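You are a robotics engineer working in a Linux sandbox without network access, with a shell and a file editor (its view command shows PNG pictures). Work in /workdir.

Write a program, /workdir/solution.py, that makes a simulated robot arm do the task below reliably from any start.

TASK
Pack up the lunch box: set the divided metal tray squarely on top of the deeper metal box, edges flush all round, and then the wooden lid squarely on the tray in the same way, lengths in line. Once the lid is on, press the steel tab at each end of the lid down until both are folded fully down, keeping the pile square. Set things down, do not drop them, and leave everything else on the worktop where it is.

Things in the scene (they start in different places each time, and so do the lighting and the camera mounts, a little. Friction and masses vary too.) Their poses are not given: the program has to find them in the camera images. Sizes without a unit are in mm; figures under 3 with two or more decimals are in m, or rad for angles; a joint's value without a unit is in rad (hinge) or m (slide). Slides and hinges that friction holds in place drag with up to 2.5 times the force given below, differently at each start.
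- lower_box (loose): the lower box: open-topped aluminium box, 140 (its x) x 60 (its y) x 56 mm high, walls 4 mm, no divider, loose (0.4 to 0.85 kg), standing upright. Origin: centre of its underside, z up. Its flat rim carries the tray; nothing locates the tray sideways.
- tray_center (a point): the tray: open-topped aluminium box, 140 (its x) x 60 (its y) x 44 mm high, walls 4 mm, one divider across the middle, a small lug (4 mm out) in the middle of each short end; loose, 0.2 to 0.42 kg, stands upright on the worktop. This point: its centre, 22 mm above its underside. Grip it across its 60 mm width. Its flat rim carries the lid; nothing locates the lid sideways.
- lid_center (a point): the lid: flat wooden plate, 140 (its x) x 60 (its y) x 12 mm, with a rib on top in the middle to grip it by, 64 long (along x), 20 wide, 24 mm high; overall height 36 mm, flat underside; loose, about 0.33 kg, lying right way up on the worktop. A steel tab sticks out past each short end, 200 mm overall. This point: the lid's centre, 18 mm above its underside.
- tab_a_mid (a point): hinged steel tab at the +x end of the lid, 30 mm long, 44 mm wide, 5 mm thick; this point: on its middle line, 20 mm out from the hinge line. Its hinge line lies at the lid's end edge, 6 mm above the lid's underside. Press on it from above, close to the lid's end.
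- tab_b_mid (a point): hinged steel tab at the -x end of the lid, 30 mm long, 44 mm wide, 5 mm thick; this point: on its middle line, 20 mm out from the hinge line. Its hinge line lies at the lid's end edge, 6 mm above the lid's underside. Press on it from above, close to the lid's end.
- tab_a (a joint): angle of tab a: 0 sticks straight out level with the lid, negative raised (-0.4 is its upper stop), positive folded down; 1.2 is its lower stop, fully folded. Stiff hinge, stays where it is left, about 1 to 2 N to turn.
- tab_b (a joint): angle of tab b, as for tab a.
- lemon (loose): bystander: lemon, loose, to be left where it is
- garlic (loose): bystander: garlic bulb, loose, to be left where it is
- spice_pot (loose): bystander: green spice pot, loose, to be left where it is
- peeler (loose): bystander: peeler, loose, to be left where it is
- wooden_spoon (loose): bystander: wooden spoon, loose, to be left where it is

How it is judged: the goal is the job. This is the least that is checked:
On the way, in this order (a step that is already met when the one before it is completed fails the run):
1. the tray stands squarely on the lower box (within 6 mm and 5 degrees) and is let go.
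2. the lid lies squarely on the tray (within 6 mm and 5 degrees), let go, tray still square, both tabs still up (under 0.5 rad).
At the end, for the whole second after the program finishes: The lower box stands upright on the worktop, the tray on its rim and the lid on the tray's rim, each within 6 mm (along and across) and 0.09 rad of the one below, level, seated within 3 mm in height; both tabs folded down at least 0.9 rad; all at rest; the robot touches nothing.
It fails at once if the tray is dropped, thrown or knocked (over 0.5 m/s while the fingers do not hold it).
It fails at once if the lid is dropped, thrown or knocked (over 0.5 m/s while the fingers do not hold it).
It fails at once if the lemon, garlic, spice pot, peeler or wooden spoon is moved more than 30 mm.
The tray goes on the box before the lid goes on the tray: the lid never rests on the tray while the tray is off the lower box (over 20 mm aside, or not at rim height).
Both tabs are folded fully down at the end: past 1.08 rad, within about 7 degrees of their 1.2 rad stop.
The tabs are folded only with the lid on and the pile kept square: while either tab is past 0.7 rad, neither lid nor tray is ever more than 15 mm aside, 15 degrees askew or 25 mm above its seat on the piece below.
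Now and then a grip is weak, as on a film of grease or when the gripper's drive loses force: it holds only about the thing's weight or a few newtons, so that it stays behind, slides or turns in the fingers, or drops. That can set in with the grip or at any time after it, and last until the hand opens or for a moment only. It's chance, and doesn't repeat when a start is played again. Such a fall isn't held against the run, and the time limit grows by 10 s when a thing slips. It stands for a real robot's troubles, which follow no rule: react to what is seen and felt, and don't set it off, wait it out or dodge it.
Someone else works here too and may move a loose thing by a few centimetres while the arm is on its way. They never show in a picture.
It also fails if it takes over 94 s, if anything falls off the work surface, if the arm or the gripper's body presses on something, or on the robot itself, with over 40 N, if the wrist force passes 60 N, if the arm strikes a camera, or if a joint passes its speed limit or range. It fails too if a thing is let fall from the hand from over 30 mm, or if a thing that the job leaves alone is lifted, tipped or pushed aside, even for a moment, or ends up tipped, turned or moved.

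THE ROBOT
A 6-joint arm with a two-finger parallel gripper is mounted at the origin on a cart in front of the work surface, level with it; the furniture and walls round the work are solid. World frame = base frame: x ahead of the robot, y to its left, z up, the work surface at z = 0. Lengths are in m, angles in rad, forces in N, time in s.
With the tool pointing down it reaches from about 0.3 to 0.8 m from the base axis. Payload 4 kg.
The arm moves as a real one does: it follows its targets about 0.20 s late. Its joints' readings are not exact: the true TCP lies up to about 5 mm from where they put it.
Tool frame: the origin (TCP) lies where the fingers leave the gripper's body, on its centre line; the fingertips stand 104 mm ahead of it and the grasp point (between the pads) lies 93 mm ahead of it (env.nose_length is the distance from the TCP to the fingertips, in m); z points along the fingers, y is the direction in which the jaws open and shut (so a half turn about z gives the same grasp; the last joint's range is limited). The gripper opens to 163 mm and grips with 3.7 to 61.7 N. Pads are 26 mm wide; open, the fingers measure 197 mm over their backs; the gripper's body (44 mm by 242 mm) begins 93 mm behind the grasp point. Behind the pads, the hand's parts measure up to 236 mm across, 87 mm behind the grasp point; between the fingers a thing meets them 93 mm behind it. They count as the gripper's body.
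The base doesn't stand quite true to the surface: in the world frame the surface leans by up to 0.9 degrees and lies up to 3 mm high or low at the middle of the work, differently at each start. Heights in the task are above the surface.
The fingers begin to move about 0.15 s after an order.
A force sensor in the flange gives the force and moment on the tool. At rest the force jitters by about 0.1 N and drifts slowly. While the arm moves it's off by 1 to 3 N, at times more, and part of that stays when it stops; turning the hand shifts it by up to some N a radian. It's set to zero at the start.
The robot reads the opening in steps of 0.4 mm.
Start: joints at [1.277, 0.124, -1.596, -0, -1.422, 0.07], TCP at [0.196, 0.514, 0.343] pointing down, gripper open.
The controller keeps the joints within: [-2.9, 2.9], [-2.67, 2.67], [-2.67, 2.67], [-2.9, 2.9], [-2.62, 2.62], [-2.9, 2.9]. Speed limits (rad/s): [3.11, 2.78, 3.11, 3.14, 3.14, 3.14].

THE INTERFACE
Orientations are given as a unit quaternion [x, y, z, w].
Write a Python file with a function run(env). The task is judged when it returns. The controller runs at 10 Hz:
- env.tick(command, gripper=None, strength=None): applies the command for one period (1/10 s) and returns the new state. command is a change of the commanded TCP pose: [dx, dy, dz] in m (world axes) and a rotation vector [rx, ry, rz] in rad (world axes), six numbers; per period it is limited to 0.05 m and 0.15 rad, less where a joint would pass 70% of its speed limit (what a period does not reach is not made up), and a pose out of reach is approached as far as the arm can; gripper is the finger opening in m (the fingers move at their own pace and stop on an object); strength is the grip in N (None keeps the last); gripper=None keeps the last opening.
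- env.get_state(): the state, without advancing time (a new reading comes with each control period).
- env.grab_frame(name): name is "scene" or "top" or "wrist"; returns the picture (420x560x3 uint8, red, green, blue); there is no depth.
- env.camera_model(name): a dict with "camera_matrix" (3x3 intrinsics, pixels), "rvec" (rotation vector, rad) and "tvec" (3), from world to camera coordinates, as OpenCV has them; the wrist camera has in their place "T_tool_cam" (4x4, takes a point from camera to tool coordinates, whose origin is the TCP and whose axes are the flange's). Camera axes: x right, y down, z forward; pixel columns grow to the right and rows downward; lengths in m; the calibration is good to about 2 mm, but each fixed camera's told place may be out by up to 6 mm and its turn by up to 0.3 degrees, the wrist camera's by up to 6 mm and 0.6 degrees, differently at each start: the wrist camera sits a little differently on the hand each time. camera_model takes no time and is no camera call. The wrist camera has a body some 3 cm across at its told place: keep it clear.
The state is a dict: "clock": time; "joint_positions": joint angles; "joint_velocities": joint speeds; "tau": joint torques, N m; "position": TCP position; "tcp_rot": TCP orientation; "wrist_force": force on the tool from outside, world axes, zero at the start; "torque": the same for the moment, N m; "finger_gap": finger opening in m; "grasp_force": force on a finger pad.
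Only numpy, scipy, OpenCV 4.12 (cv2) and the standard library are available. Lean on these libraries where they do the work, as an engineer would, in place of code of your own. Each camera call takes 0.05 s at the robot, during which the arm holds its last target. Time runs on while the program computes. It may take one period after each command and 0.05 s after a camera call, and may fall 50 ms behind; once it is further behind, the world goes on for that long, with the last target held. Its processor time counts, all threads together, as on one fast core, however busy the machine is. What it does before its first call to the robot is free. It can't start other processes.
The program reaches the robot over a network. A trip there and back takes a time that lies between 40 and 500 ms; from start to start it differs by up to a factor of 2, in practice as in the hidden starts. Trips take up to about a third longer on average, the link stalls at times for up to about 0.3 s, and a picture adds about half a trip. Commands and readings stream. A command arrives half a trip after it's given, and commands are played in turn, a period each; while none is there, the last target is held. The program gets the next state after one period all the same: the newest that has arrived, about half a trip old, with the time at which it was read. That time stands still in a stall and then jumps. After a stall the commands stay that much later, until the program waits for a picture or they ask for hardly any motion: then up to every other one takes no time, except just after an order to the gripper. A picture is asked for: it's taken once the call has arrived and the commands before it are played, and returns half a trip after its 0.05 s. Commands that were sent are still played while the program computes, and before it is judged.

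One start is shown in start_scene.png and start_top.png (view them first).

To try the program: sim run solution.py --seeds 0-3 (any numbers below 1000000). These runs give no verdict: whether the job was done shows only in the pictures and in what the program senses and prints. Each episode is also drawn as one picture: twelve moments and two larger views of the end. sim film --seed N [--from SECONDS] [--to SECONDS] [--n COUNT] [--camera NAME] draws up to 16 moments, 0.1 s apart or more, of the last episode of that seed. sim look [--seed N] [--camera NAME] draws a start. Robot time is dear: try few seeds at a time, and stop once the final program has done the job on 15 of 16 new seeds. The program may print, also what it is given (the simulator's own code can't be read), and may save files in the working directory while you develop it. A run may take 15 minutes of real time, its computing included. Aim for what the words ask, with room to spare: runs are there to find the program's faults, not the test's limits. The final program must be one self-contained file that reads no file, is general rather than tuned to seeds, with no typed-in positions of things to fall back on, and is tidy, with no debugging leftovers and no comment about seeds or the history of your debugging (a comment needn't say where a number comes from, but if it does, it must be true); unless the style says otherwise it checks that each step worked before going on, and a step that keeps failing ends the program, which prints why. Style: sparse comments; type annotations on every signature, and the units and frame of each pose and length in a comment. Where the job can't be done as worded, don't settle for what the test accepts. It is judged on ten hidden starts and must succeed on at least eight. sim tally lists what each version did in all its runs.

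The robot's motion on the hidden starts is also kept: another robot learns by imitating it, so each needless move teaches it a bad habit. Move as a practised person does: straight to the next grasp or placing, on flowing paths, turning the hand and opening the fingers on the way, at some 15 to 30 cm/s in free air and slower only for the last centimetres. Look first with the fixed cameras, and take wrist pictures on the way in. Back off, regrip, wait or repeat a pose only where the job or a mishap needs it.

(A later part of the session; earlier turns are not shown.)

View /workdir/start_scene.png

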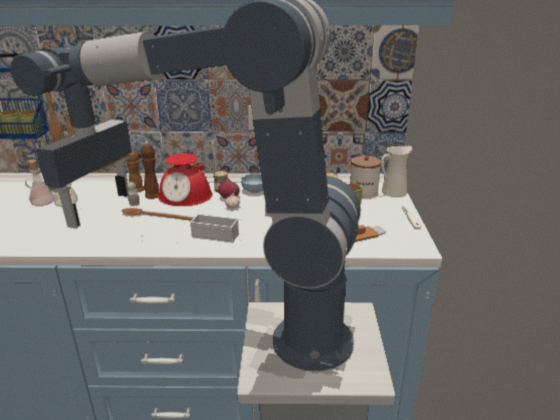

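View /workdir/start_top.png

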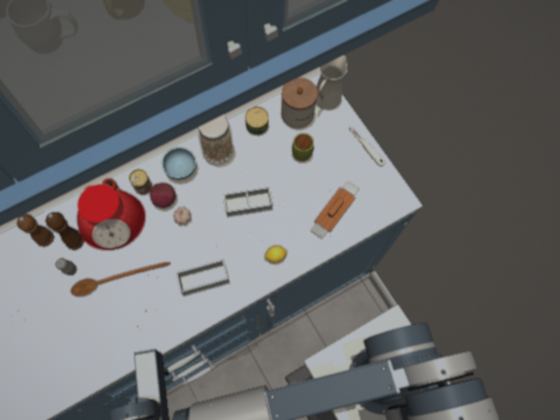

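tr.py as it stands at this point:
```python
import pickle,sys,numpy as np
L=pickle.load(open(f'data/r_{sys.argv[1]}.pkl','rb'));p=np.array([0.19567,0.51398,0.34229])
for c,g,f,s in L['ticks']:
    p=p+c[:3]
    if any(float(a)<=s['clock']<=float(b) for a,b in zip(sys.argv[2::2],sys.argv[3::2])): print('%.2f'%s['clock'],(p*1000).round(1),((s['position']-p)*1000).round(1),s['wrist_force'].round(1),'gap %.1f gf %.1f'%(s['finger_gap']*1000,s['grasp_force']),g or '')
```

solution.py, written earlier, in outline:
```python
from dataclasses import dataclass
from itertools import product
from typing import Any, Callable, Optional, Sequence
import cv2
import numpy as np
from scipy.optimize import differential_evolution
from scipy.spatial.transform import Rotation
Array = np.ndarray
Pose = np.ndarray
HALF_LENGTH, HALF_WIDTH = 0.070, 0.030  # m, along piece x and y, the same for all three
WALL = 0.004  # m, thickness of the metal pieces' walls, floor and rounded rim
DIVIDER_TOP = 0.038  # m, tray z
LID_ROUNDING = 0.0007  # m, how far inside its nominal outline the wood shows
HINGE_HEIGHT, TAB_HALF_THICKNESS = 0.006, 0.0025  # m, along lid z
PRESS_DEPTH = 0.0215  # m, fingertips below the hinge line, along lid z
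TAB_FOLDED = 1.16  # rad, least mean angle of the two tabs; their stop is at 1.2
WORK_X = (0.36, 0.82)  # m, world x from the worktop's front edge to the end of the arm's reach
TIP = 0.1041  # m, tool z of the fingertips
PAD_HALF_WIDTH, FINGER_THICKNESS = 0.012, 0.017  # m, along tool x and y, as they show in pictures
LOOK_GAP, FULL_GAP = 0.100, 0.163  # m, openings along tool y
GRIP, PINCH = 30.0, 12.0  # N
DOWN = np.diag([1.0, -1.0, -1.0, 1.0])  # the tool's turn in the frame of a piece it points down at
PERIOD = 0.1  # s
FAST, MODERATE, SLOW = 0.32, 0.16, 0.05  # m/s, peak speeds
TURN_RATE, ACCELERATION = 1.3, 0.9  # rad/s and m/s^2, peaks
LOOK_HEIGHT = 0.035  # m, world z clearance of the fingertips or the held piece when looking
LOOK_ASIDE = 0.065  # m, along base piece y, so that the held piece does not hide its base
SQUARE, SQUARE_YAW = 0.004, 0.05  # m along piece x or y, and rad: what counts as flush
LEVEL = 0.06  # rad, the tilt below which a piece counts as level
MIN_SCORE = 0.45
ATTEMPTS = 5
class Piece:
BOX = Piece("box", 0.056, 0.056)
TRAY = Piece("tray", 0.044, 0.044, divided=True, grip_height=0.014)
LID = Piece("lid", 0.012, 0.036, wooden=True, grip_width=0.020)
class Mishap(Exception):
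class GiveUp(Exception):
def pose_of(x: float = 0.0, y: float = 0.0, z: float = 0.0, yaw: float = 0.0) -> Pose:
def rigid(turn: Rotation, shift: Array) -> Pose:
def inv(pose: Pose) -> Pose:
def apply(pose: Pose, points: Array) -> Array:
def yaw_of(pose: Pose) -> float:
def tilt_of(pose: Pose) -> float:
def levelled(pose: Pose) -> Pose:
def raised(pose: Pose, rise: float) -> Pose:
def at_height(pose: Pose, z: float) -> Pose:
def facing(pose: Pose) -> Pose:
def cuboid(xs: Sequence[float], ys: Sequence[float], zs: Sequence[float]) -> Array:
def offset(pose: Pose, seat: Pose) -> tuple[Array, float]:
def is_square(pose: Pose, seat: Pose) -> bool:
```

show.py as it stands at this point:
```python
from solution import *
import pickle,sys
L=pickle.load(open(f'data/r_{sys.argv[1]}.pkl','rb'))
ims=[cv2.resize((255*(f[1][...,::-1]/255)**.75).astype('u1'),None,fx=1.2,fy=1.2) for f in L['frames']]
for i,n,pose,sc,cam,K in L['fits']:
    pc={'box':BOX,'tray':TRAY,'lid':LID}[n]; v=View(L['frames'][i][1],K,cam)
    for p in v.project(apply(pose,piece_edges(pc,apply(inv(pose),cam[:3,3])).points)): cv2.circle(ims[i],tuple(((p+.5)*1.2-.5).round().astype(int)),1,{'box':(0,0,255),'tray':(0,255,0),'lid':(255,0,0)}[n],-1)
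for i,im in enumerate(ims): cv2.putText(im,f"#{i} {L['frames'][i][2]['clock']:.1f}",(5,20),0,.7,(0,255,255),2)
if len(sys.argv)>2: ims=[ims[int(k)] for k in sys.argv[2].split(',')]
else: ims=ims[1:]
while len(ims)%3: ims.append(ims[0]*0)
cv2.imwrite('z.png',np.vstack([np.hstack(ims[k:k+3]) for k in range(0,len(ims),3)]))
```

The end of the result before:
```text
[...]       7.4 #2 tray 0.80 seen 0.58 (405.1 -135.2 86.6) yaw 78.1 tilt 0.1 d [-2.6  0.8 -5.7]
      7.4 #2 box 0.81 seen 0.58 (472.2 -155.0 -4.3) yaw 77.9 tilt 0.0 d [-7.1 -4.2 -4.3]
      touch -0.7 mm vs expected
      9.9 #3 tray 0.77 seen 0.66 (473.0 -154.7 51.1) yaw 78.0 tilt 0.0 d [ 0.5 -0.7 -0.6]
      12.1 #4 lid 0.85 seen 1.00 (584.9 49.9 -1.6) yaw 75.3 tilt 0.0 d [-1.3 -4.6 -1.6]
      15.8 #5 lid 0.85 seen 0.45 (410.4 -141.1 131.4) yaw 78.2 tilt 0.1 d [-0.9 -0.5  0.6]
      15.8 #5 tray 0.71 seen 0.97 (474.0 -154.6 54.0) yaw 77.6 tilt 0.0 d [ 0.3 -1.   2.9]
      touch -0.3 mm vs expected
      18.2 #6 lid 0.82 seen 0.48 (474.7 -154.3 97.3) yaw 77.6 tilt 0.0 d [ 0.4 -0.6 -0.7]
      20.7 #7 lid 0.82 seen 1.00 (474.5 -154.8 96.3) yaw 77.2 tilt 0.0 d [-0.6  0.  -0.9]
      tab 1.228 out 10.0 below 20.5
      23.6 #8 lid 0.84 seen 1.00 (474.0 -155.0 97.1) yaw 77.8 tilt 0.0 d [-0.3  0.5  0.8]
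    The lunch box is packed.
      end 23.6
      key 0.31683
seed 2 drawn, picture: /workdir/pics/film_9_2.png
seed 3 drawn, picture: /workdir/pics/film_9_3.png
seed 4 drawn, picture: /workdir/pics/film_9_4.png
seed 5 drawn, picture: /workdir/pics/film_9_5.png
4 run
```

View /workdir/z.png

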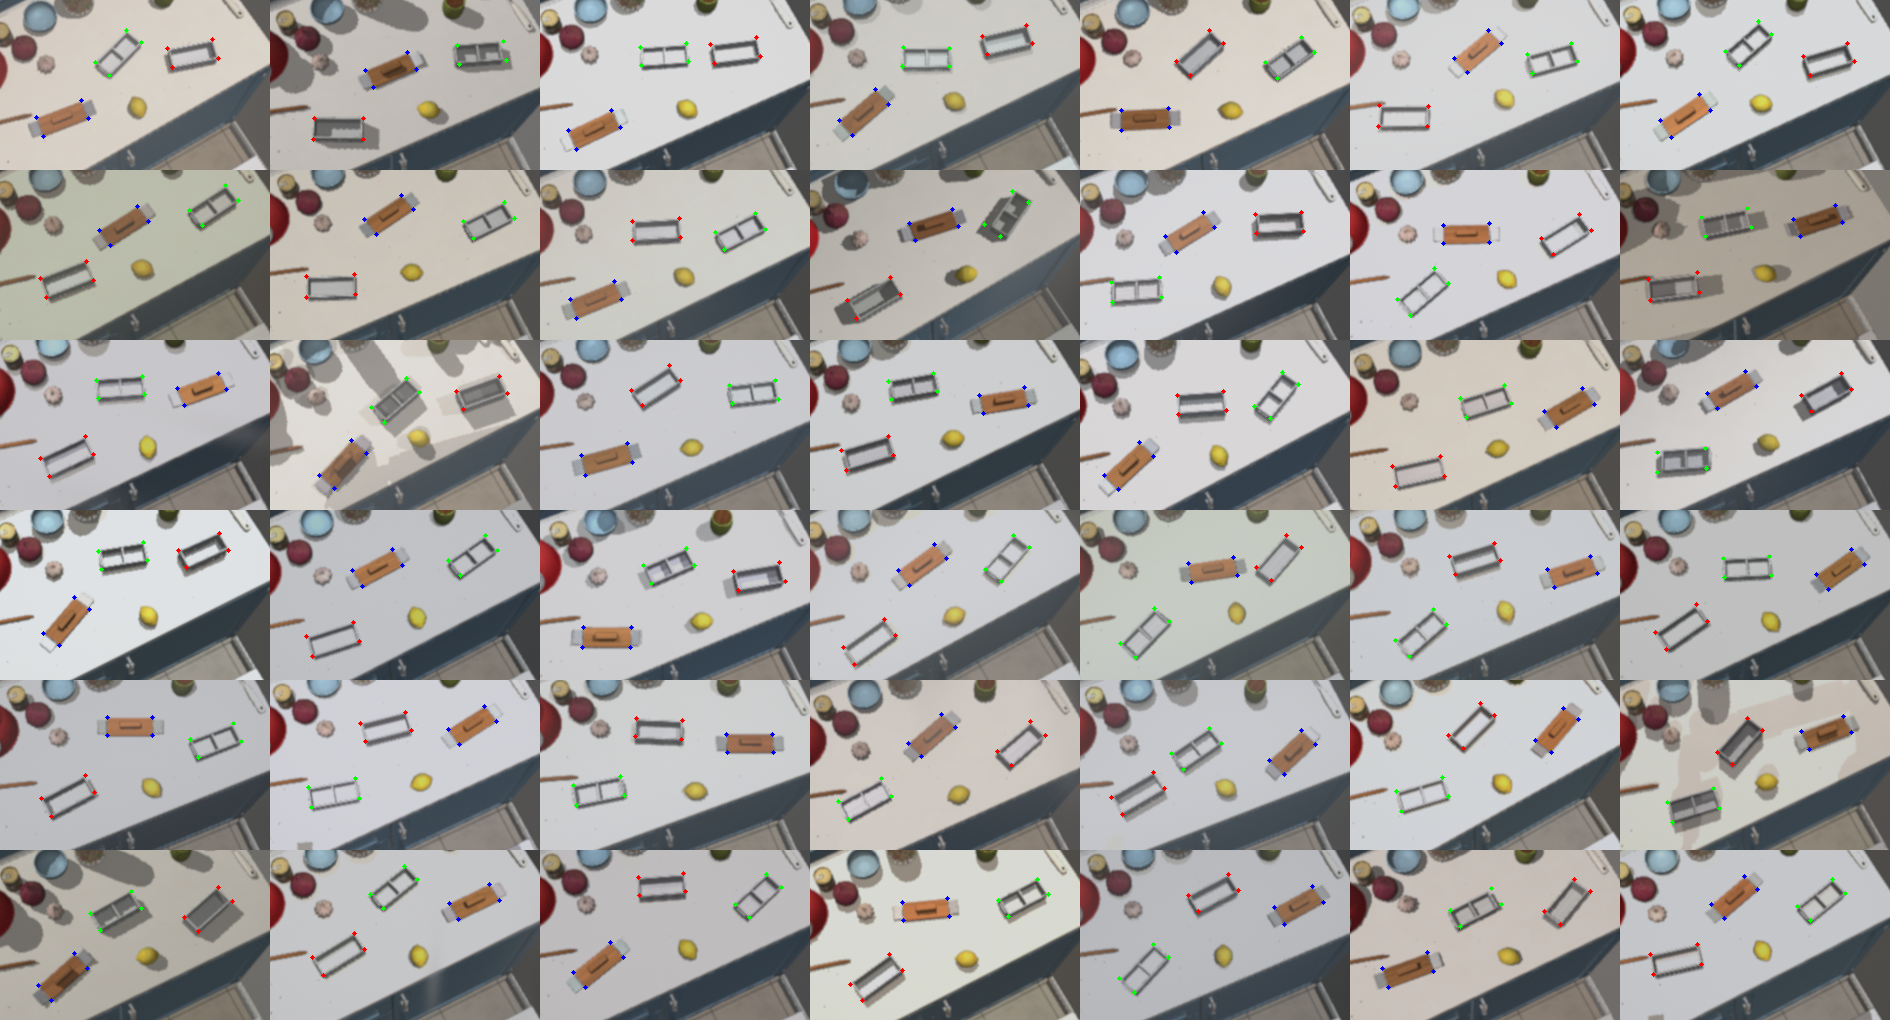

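```bash
cd /workdir; python3 tr.py 0.32579 8.6 9.8 21.3 22.8 35 38; sed -i 's/fx=1.2,fy=1.2/fx=S,fy=S/; s/(p+.5)\*1.2/(p+.5)*S/; s/^L=pickle/S=2 if len(sys.argv)>2 else 1.2\nL=pickle/; s/%3/%N/; s/k+3/k+N/; s/len(ims),3)/len(ims),N)/; s/^while len/N=2 if S==2 else 3\nwhile len/' show.py; python3 show.py 0.32579 2,6,11,15
```

View /workdir/z.png

```text
8.62 [491.1 285.4 184.7] [-20.    8.1  13.6] [-0.2 -0.6 -2.6] gap 59.9 gf 30.0 
8.72 [491.3 285.4 177.8] [-10.3   4.3  16.2] [ 1.6 -0.5 -3.2] gap 59.9 gf 30.0 
8.82 [491.3 285.4 174.7] [-3.9  1.7 13.3] [ 0.4 -0.5 -1.8] gap 59.9 gf 30.0 
8.93 [491.3 285.4 173.7] [-1.2  0.8  9.4] [-9.1  2.  53.6] gap 59.9 gf 30.0 
9.03 [491.3 285.4 172.9] [ 1.3  1.7 10. ] [-9.  -5.2 52.2] gap 59.9 gf 30.0 
9.12 [491.3 285.4 172.1] [ 2.6  2.1 10.4] [-9.2 -5.5 57. ] gap 59.9 gf 30.0 
9.22 [491.3 285.4 182.5] [ 3.2  2.3 -0.5] [-7.  -4.9 52.6] gap 59.9 gf 30.0 
9.32 [491.3 285.4 182.5] [ 3.4  2.4 -0.8] [-7.4 -5.3 52.3] gap 59.9 gf 30.0 0.1
9.43 [491.3 285.4 182.5] [ 3.3  2.4 -0.6] [ 1.9  0.8 15.7] gap 59.9 gf 30.0 
9.53 [491.3 285.4 182.5] [ 2.2  1.5 -0.8] [-0.8 -1.6 -1.1] gap 69.4 gf 0.0 
9.62 [491.3 285.4 182.5] [ 1.6  1.1 -0.6] [-0.3 -0.2  0.7] gap 87.5 gf 0.0 
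21.36 [ 486.7 -173.6  116.8] [ 0.9  1.6 17.2] [-0.2 -0.   0.4] gap 54.2 gf 0.0 
21.46 [ 486.7 -173.6  116.8] [0.  0.9 8. ] [-0.3 -0.8  0.1] gap 53.8 gf 0.0 
21.56 [ 486.7 -173.6  116.8] [-0.4  0.5  2.7] [ 0.1 -0.5 -0.4] gap 53.8 gf 0.0 
21.66 [ 486.7 -173.6  116.8] [-0.1  0.2  1.2] [ 0.1 -0.5  0.6] gap 53.8 gf 0.0 
21.76 [ 486.7 -173.6  116.8] [0.3 0.  1.2] [ 0.1 -0.3  0.3] gap 44.7 gf 0.0 
21.86 [ 486.7 -173.6  116.8] [ 0.5 -0.   1.2] [ 0.2 -0.7  0.2] gap 26.2 gf 0.0 
21.96 [ 486.7 -173.6  116.8] [ 0.5 -0.   1.1] [ 0.  -0.3  4.2] gap 19.7 gf 30.0 
22.06 [ 486.7 -173.6  120.7] [ 0.5 -0.  -2.8] [-0.4 -0.1  6.4] gap 19.7 gf 30.0 
22.16 [ 486.7 -173.6  131.4] [  0.5  -0.  -13.6] [ 0.3 -1.1  1.2] gap 20.1 gf 10.8 
22.26 [ 486.7 -173.6  147.1] [ -0.3   0.2 -28.7] [ 1.2 -1.4 -1.4] gap 20.1 gf 10.4 
22.36 [ 486.7 -173.6  166.1] [ -2.6   0.8 -42.2] [ 0.5 -0.4 -2.1] gap 20.1 gf 10.4 
22.46 [ 486.6 -172.9  186.9] [ -3.    0.3 -49.7] [-1.3 -0.6 -1.6] gap 18.2 gf 5.9 
22.56 [ 486.  -167.8  207.6] [ -0.6  -5.3 -51.3] [ 0.2 -0.9 -0.7] gap 2.3 gf 0.0 
22.66 [ 486.  -167.8  207.6] [ -0.2  -5.4 -31.3] [ 0.3 -0.9 -0.5] gap 0.4 gf 0.0 0.1
22.76 [ 486.  -167.8  207.6] [ -0.3  -4.5 -12.7] [-1.1 -1.   0.6] gap 0.4 gf 0.0 
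35.22 [492.8 285.5 246.8] [0.1 0.2 5. ] [-1.5 -1.1 -0. ] gap 163.0 gf 0.0 
35.32 [492.7 285.3 238.2] [ 0.1  0.4 12.9] [-1.1 -0.8 -0.1] gap 163.0 gf 0.0 
35.42 [492.6 285.  228.1] [ 0.8  1.1 21.7] [-2.7 -1.3  0.5] gap 163.0 gf 0.0 
35.52 [492.5 284.8 220. ] [ 1.7  1.8 24.5] [-2.2 -0.9  0.7] gap 163.0 gf 0.0 
35.62 [492.5 284.8 215.9] [ 0.7  1.1 18.5] [-1.4  0.2 -0.2] gap 163.0 gf 0.0 
35.72 [492.5 284.8 211.3] [-0.2  0.1 13.3] [-1.9 -1.2 -1. ] gap 163.0 gf 0.0 
35.82 [492.5 284.8 206.4] [-0.4 -0.1 12. ] [-1.8 -1.6  1.7] gap 163.0 gf 0.6 
35.92 [492.5 284.8 201.5] [ 0.   0.1 12.9] [-2.6 -1.6  3.3] gap 163.0 gf 1.7 
36.02 [492.5 284.8 197. ] [ 0.4  0.4 13.3] [-3.2 -1.8  7.1] gap 163.0 gf 3.0 
36.12 [492.5 284.8 193.3] [ 0.6  0.5 12.5] [-3.   0.2  7. ] gap 163.0 gf 2.6 
36.22 [492.5 284.8 190.8] [ 0.7  0.6 10.3] [-1.4 -0.9  5.5] gap 163.0 gf 2.1 
36.32 [492.5 284.8 189.9] [0.5 0.5 7. ] [-1.9 -0.5  5.6] gap 163.0 gf 2.0 
36.42 [492.5 284.8 189.9] [0.3 0.4 3.7] [-2.5 -1.4  4.3] gap 163.0 gf 1.7 
36.52 [492.5 284.8 189.9] [0.2 0.1 1.7] [-1.7 -1.3  3.8] gap 163.0 gf 1.6 
36.62 [492.5 284.8 189.9] [0.1 0.1 0.9] [-2.  -1.6  3.7] gap 163.0 gf 1.5 0.14
36.72 [492.5 284.8 189.9] [0.1 0.1 0.7] [-2.  -1.5  4.1] gap 163.0 gf 1.5 
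36.82 [492.5 284.8 189.9] [0.1 0.  0.6] [-2.  -1.3  5.3] gap 160.3 gf 12.2 
36.92 [492.5 284.8 189.9] [0.1 0.  0.6] [-2.1 -1.4  5.4] gap 160.3 gf 12.2 0.163
37.02 [492.5 284.8 193.3] [ 0.1  0.  -2.9] [-2.2 -1.5  5.4] gap 160.3 gf 12.2 
37.12 [492.6 284.9 202.5] [ -0.   -0.1 -12.1] [-1.2 -0.5  0.1] gap 162.6 gf 0.0 
37.22 [492.6 285.1 215.4] [ -0.6  -0.6 -24.9] [-0.5  1.  -1.7] gap 163.0 gf 0.7 
37.32 [492.7 285.2 230.2] [ -2.4  -1.9 -35.8] [-2.  -1.  -0.9] gap 163.0 gf 0.0 
37.42 [492.8 285.4 245. ] [ -1.7  -1.6 -38.5] [-3.  -0.8 -0.6] gap 163.0 gf 0.0 
37.52 [492.8 285.5 257.9] [ -0.3  -0.7 -35.2] [-2.2 -0.5  0.2] gap 163.0 gf 0.0 
37.62 [492.9 285.6 267.1] [  0.4  -0.3 -28.8] [-1.4 -0.4  0.5] gap 163.0 gf 0.0 
37.72 [492.9 285.6 270.5] [  0.6  -0.2 -19. ] [-1.8 -1.1 -0.9] gap 163.0 gf 0.0 
37.82 [492.9 285.6 270.5] [ 0.7 -0.2 -8.9] [-1.3 -1.3  0.1] gap 163.0 gf 0.0 
37.92 [492.9 285.6 270.5] [ 0.6 -0.2 -3.1] [-2.4 -0.9  0.4] gap 163.0 gf 0.0
```

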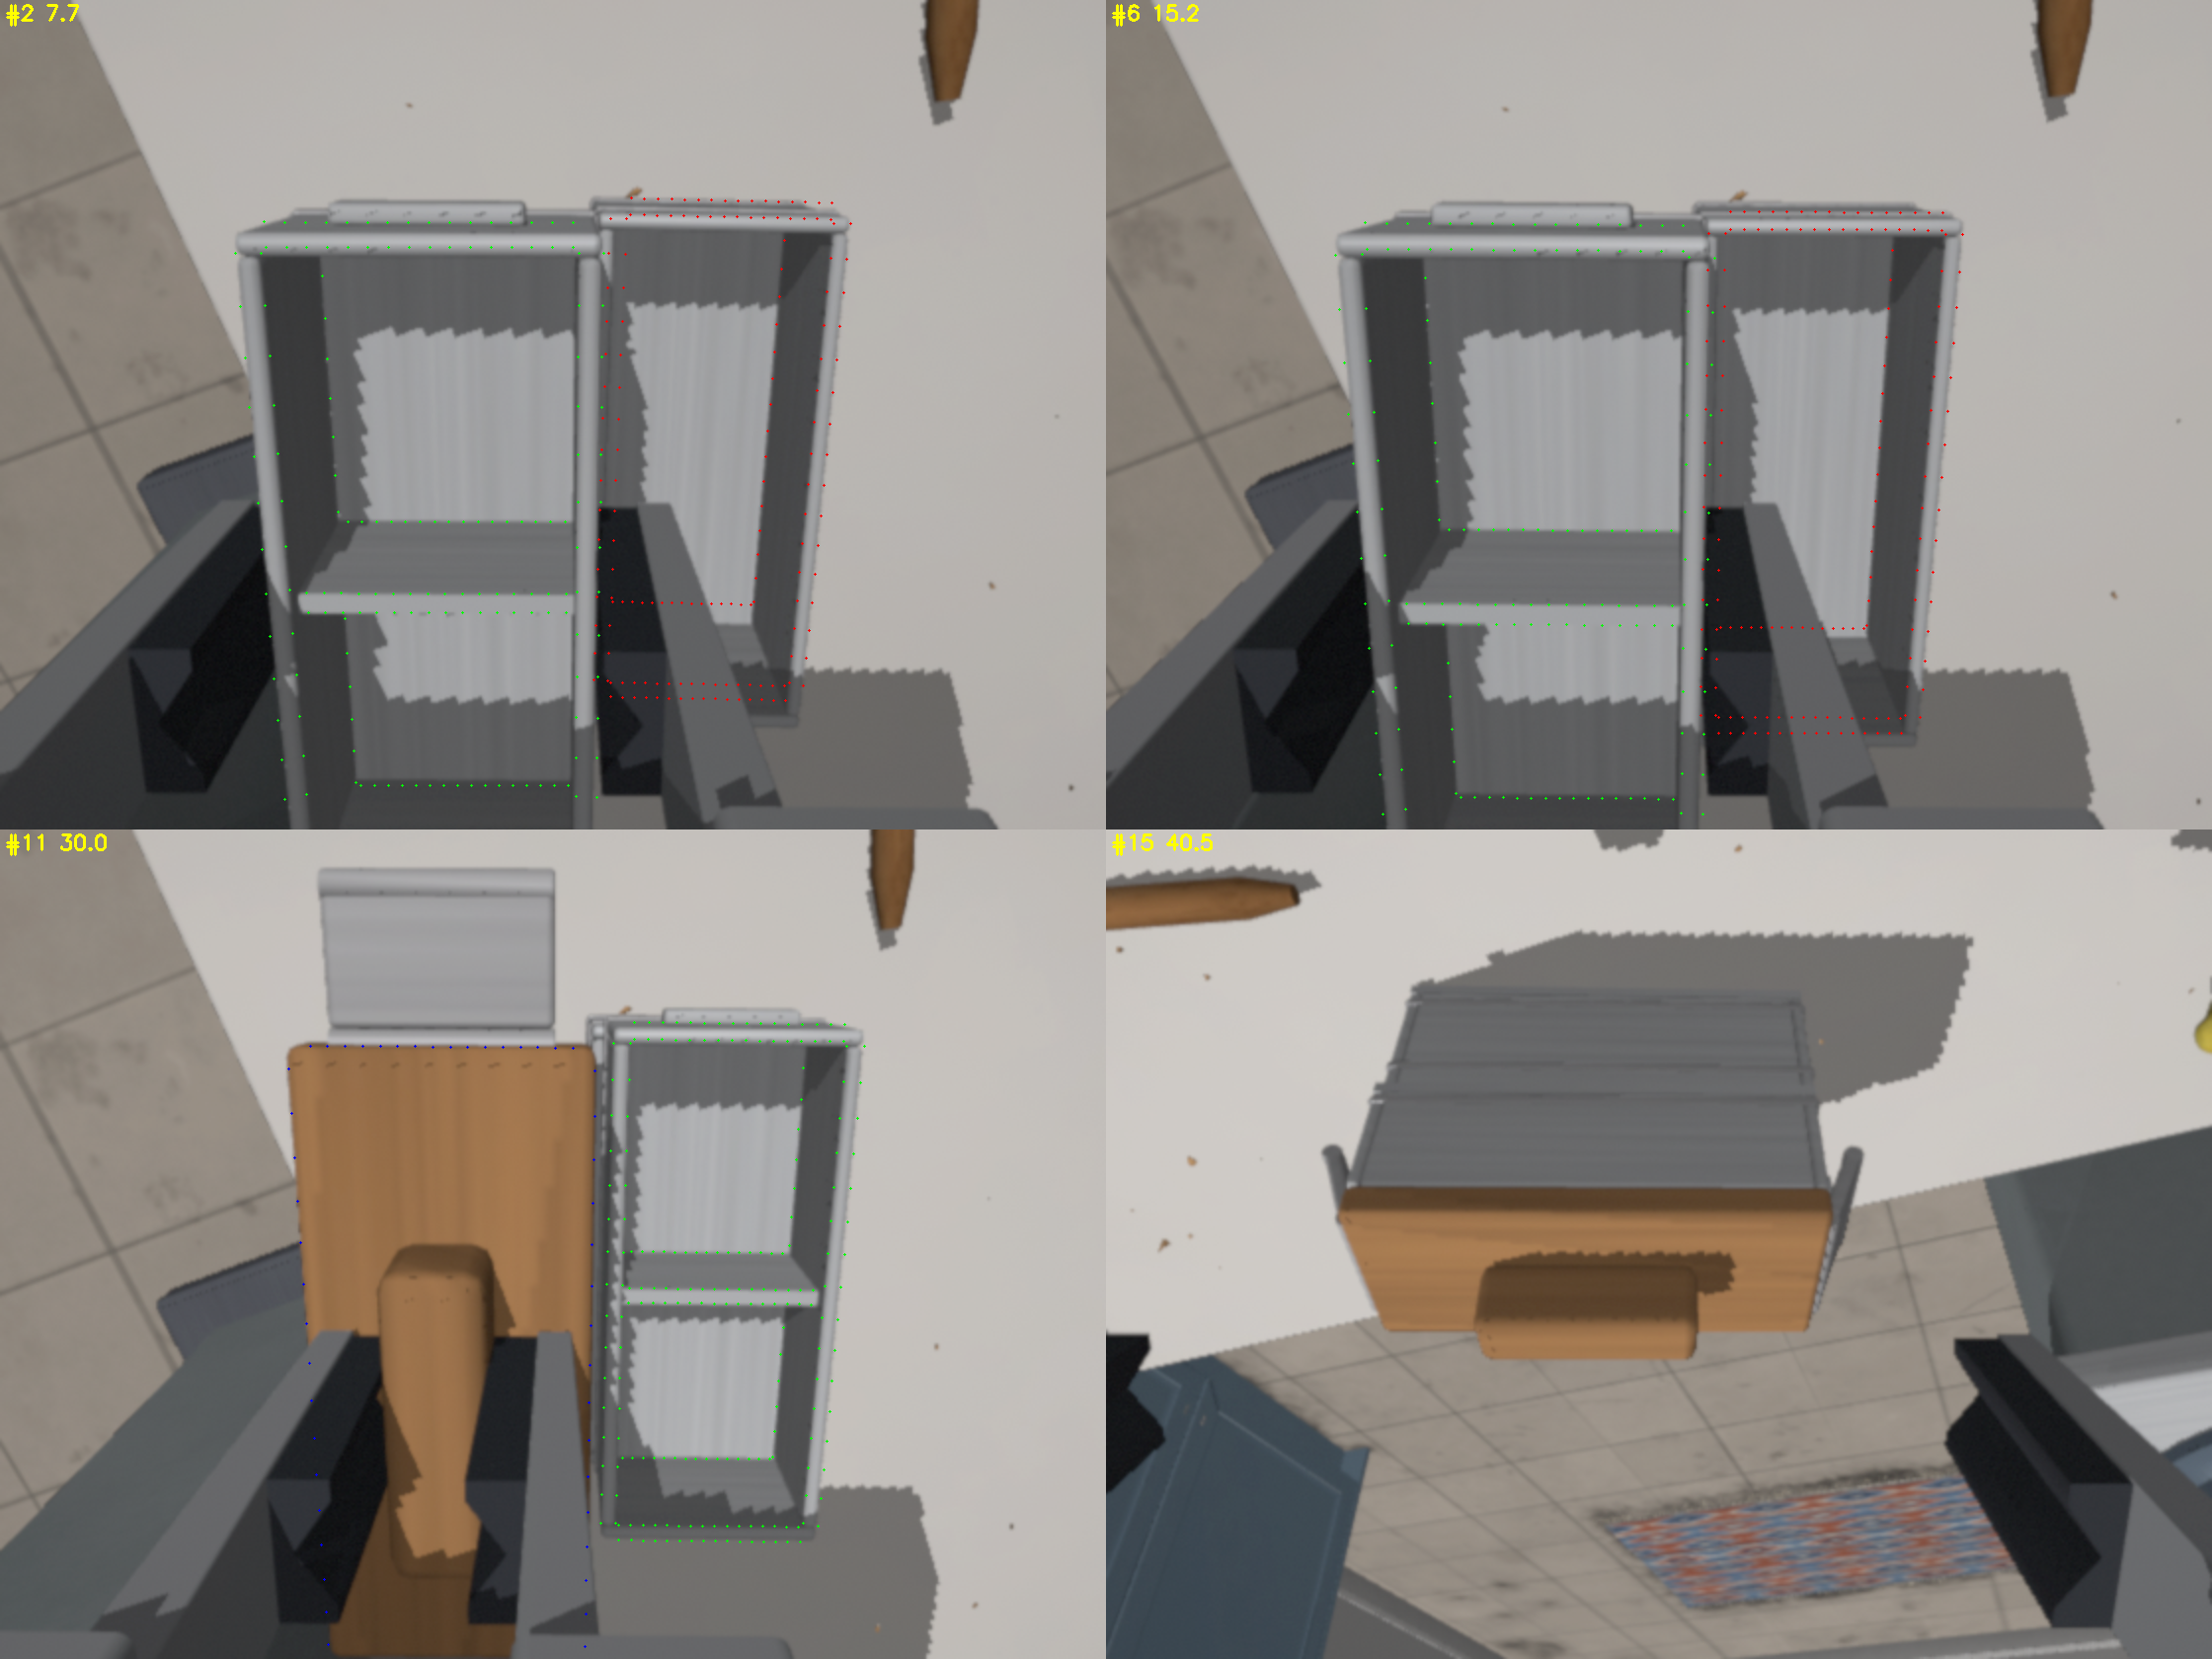

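```bash
cd /workdir; cat > cal.py <<'E'
from solution import *
import pickle,glob
from scipy.optimize import least_squares
from scipy.ndimage import map_coordinates
obs=[]
for f in sorted(glob.glob('data/r_*')):
    L=pickle.load(open(f,'rb'))
    for i,n,pose,sc,cam,K in L['fits']:
        if n=='tray' and i>0:
            v=View(L['frames'][i][1],K,cam); s=L['frames'][i][2]; T=rigid(Rotation.from_quat(s['tcp_rot']),s['position']);g=s['finger_gap']
            for sd in(1,-1): v.hide(apply(T,cuboid((-.014,.015),(sd*(g/2-.001),sd*(g/2+.019)),(0,TIP+.001))))
            v.clear[392:]=0
            obs.append((v,levelled(pose),f[-9:-4],i))
names=['rb','bx','by','bz','fz','ix','iy','dz','dh']; p0=np.array([2,68,28,42,4,66,26,38,2.])
def lines(p,eye):
    rb,bx,by,bz,fz,ix,iy,dz,dh=p/1000; ex,ey,ez=np.eye(3); out=[]
    for s in(1,-1):
        for ax,al,b,i_,h,nm in((ex,ey,bx,ix,.022,'x'),(ey,ex,by,iy,.06,'y')):
            o=s*ax; rim=o*b+ez*bz; sd=np.cross(al,eye-rim); sd*=rb/np.linalg.norm(sd)*np.sign(sd@o)
            out+=[(rim+sd,al,h,o,f'{s}{nm}out'),(rim-sd,al,h,o,f'{s}{nm}in')]
            if eye@o-(.07 if nm=='x' else .03)<-.02: out.append((o*i_+ez*fz,al,h,o,f'{s}{nm}floor'))
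    out+=[(ex*dh+ez*dz,ey,.02,ex,'d+'),(-ex*dh+ez*dz,ey,.02,-ex,'d-'),(ex*dh+ez*fz,ey,.02,ex,'dfoot')]
    return out
def P(pose,d): return pose@rigid(Rotation.from_rotvec(d[3:]*.01),d[:3]*.001)
p=p0.copy(); D=np.zeros((len(obs),6))
for it in range(4):
    M=[]
    for k,(v,pose,_,_) in enumerate(obs):
        q=P(pose,D[k]); eye=apply(inv(q),v.camera[:3,3]); m=[]
        for j,(c,al,h,o,nm) in enumerate(lines(p,eye)):
          for a,b in((-1,0),(0,1)):
            pts=c+np.linspace(a,b,25)[:,None]*h*al; px=v.project(apply(q,pts)); t=px[-1]-px[0]; n=np.array([t[1],-t[0]])/np.linalg.norm(t)
            n*=np.sign(n@(v.project(apply(q,pts+o*.001))-px)[0])
            ok=map_coordinates(v.clear,px.T[::-1],order=0)>0
            if ok.sum()<12: continue
            px=px[ok]; offs=np.arange(-3,3.01,.1); S=px[None]+offs[:,None,None]*n
            g=sum(map_coordinates(v.fields[False][...,c_],[S[...,1],S[...,0]],order=3)*n[c_] for c_ in(0,1)).mean(1)
            b_=np.abs(g).argmax()
            if 0<b_<len(offs)-1 and abs(g[b_])>.45: m.append((j,pts[ok].mean(0)-c,v.project(apply(q,pts[ok].mean(0)[None]))[0]+offs[b_]*n,n,nm,np.sign(g[b_])))
        M.append((m,eye))
    def res(x):
        r=[]
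        for k,(v,pose,_,_) in enumerate(obs):
            m,eye=M[k]; Ls=lines(x[:9],eye); d=x[9+6*k:15+6*k]
            px=v.project(apply(P(pose,d),np.array([Ls[a[0]][0]+a[1] for a in m]))) if 0 else (lambda q:q[:,:2]/q[:,2:])(apply(inv(v.camera)@P(pose,d),np.array([Ls[a[0]][0]+a[1] for a in m]))@v.intrinsics.T)
            r+=list(((px-[a[2] for a in m])*[a[3] for a in m]).sum(1))+list(d[3:5]*.3)
        return np.r_[r,(x[:9]-p0)*[.1,.1,.1,9,.1,9,.1,.1,.1]]
    s=least_squares(res,np.r_[p,D.ravel()],loss='cauchy',f_scale=.5,max_nfev=12); p=s.x[:9];D=s.x[9:].reshape(-1,6)
    print(dict(zip(names,p.round(2).tolist())),np.median(np.abs(s.fun)))
for k,o in enumerate(obs): print(o[2],o[3],(P(o[1],D[k])[:3,3]*1000).round(1),D[k].round(1))
import collections; c=collections.defaultdict(list)
for m,_ in M:
    for a in m: c[a[4]].append(a[5])
print({k:(len(x),round(float(np.mean(x)),1)) for k,x in c.items()})
E
OMP_NUM_THREADS=1 python3 cal.py
```

```text
{'rb': 1.78, 'bx': 68.11, 'by': 27.98, 'bz': 42.0, 'fz': 3.66, 'ix': 66.0, 'iy': 26.07, 'dz': 37.76, 'dh': 1.97} 0.14737465742389366
{'rb': 1.64, 'bx': 67.97, 'by': 27.93, 'bz': 42.0, 'fz': 3.4, 'ix': 66.0, 'iy': 26.13, 'dz': 37.5, 'dh': 1.98} 0.17640951240109004
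{'rb': 1.58, 'bx': 67.7, 'by': 27.83, 'bz': 42.0, 'fz': 2.91, 'ix': 66.0, 'iy': 26.2, 'dz': 37.04, 'dh': 1.99} 0.17700938849317743
{'rb': 1.62, 'bx': 67.54, 'by': 27.79, 'bz': 42.0, 'fz': 2.84, 'ix': 66.0, 'iy': 26.17, 'dz': 36.76, 'dh': 2.0} 0.16049851190498549
31477 1 [ 501.3 -184.9   -1.2] [ 0.3 -0.6  1.8 -0.4 -0.6 -0.3]
31477 2 [521.3  47.3  91.3] [ 1.  -0.2  2.7 -0.1 -0.7 -1.1]
31477 3 [587.7  52.6  56.4] [ 0.8 -0.6  2.9 -0.1 -0.   0.1]
31477 5 [587.8  51.   56.5] [-0.9 -0.5 -0.7 -1.1  0.1  0.3]
31683 1 [521.5 315.8   5.4] [-0.2  0.1  0.2  0.1 -0.9 -0.1]
31683 2 [ 406.  -134.4   89.8] [ 1.  -0.7  3.3  0.7 -0.5 -0.1]
31683 3 [ 474.  -153.8   54.5] [ 1.1 -0.8  3.4  0.4 -0.5 -0.3]
31683 5 [ 473.8 -154.7   54.8] [-0.2  0.2  0.8 -0.3 -0.7  0.2]
32579 1 [640.6  60.6   2.6] [-0.4 -0.2  0.2 -0.8 -0.5  0. ]
32579 2 [433.1 309.9  90.2] [ 1.3 -0.7  3.7 -2.2 -0.7 -0. ]
32579 3 [495.  287.1  60.3] [ 0.9 -0.8  2.8 -0.4 -0.5 -0.3]
32579 4 [495.9 287.5  60.8] [-0.8  0.2 -0.4 -0.4 -0.8  0.3]
32579 5 [495.6 287.3  60.9] [-0.2 -0.1  0.4 -0.7 -0.9 -0.3]
32579 6 [433.2 310.4  85.3] [ 0.8 -0.5  3.1 -2.1  0.4  0.3]
32579 7 [491.9 285.1  60.2] [ 1.  -0.7  3.  -0.2 -0.5 -0.3]
32579 11 [492.1 285.2  61.2] [-0.1 -0.1  0.7 -0.7 -0.9  0. ]
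33084 1 [ 502.3 -211.8    4.1] [-1.2  0.5 -0.9  1.3  0.7  0.1]
33084 2 [534.   39.4  90.6] [ 1.2 -0.1  3.5  0.9 -0.7 -0.7]
33084 3 [604.2  51.6  58.7] [ 0.9  0.1  2.7  1.9 -0.1 -0.4]
33084 5 [604.   49.9  58. ] [ 0.8  0.8  3.   0.8  0.2 -0.2]
33162 1 [624.   48.7   6. ] [-0.8  0.3 -0.6  0.6  1.1 -0. ]
33162 2 [457.  322.1  88.4] [ 0.3 -0.6  2.9  1.6  1.6  0.3]
33162 3 [529.4 299.1  61.4] [ 0.6 -0.7  3.5  1.2  1.3  0.3]
33162 5 [528.5 299.1  62.4] [-0.5  0.5  0.2  1.   1.   0.3]
{'1xout': (48, -0.8), '1xin': (44, 0.7), '1yout': (35, 0.3), '1yin': (41, 0.9), '1yfloor': (36, -1.0), '-1xout': (18, 1.0), '-1xin': (22, 1.0), '-1xfloor': (32, -1.0), '-1yout': (40, -0.1), '-1yin': (47, 0.9), 'd+': (48, -1.0), 'dfoot': (48, 1.0), '-1yfloor': (12, -1.0), 'd-': (18, -0.2)}
```

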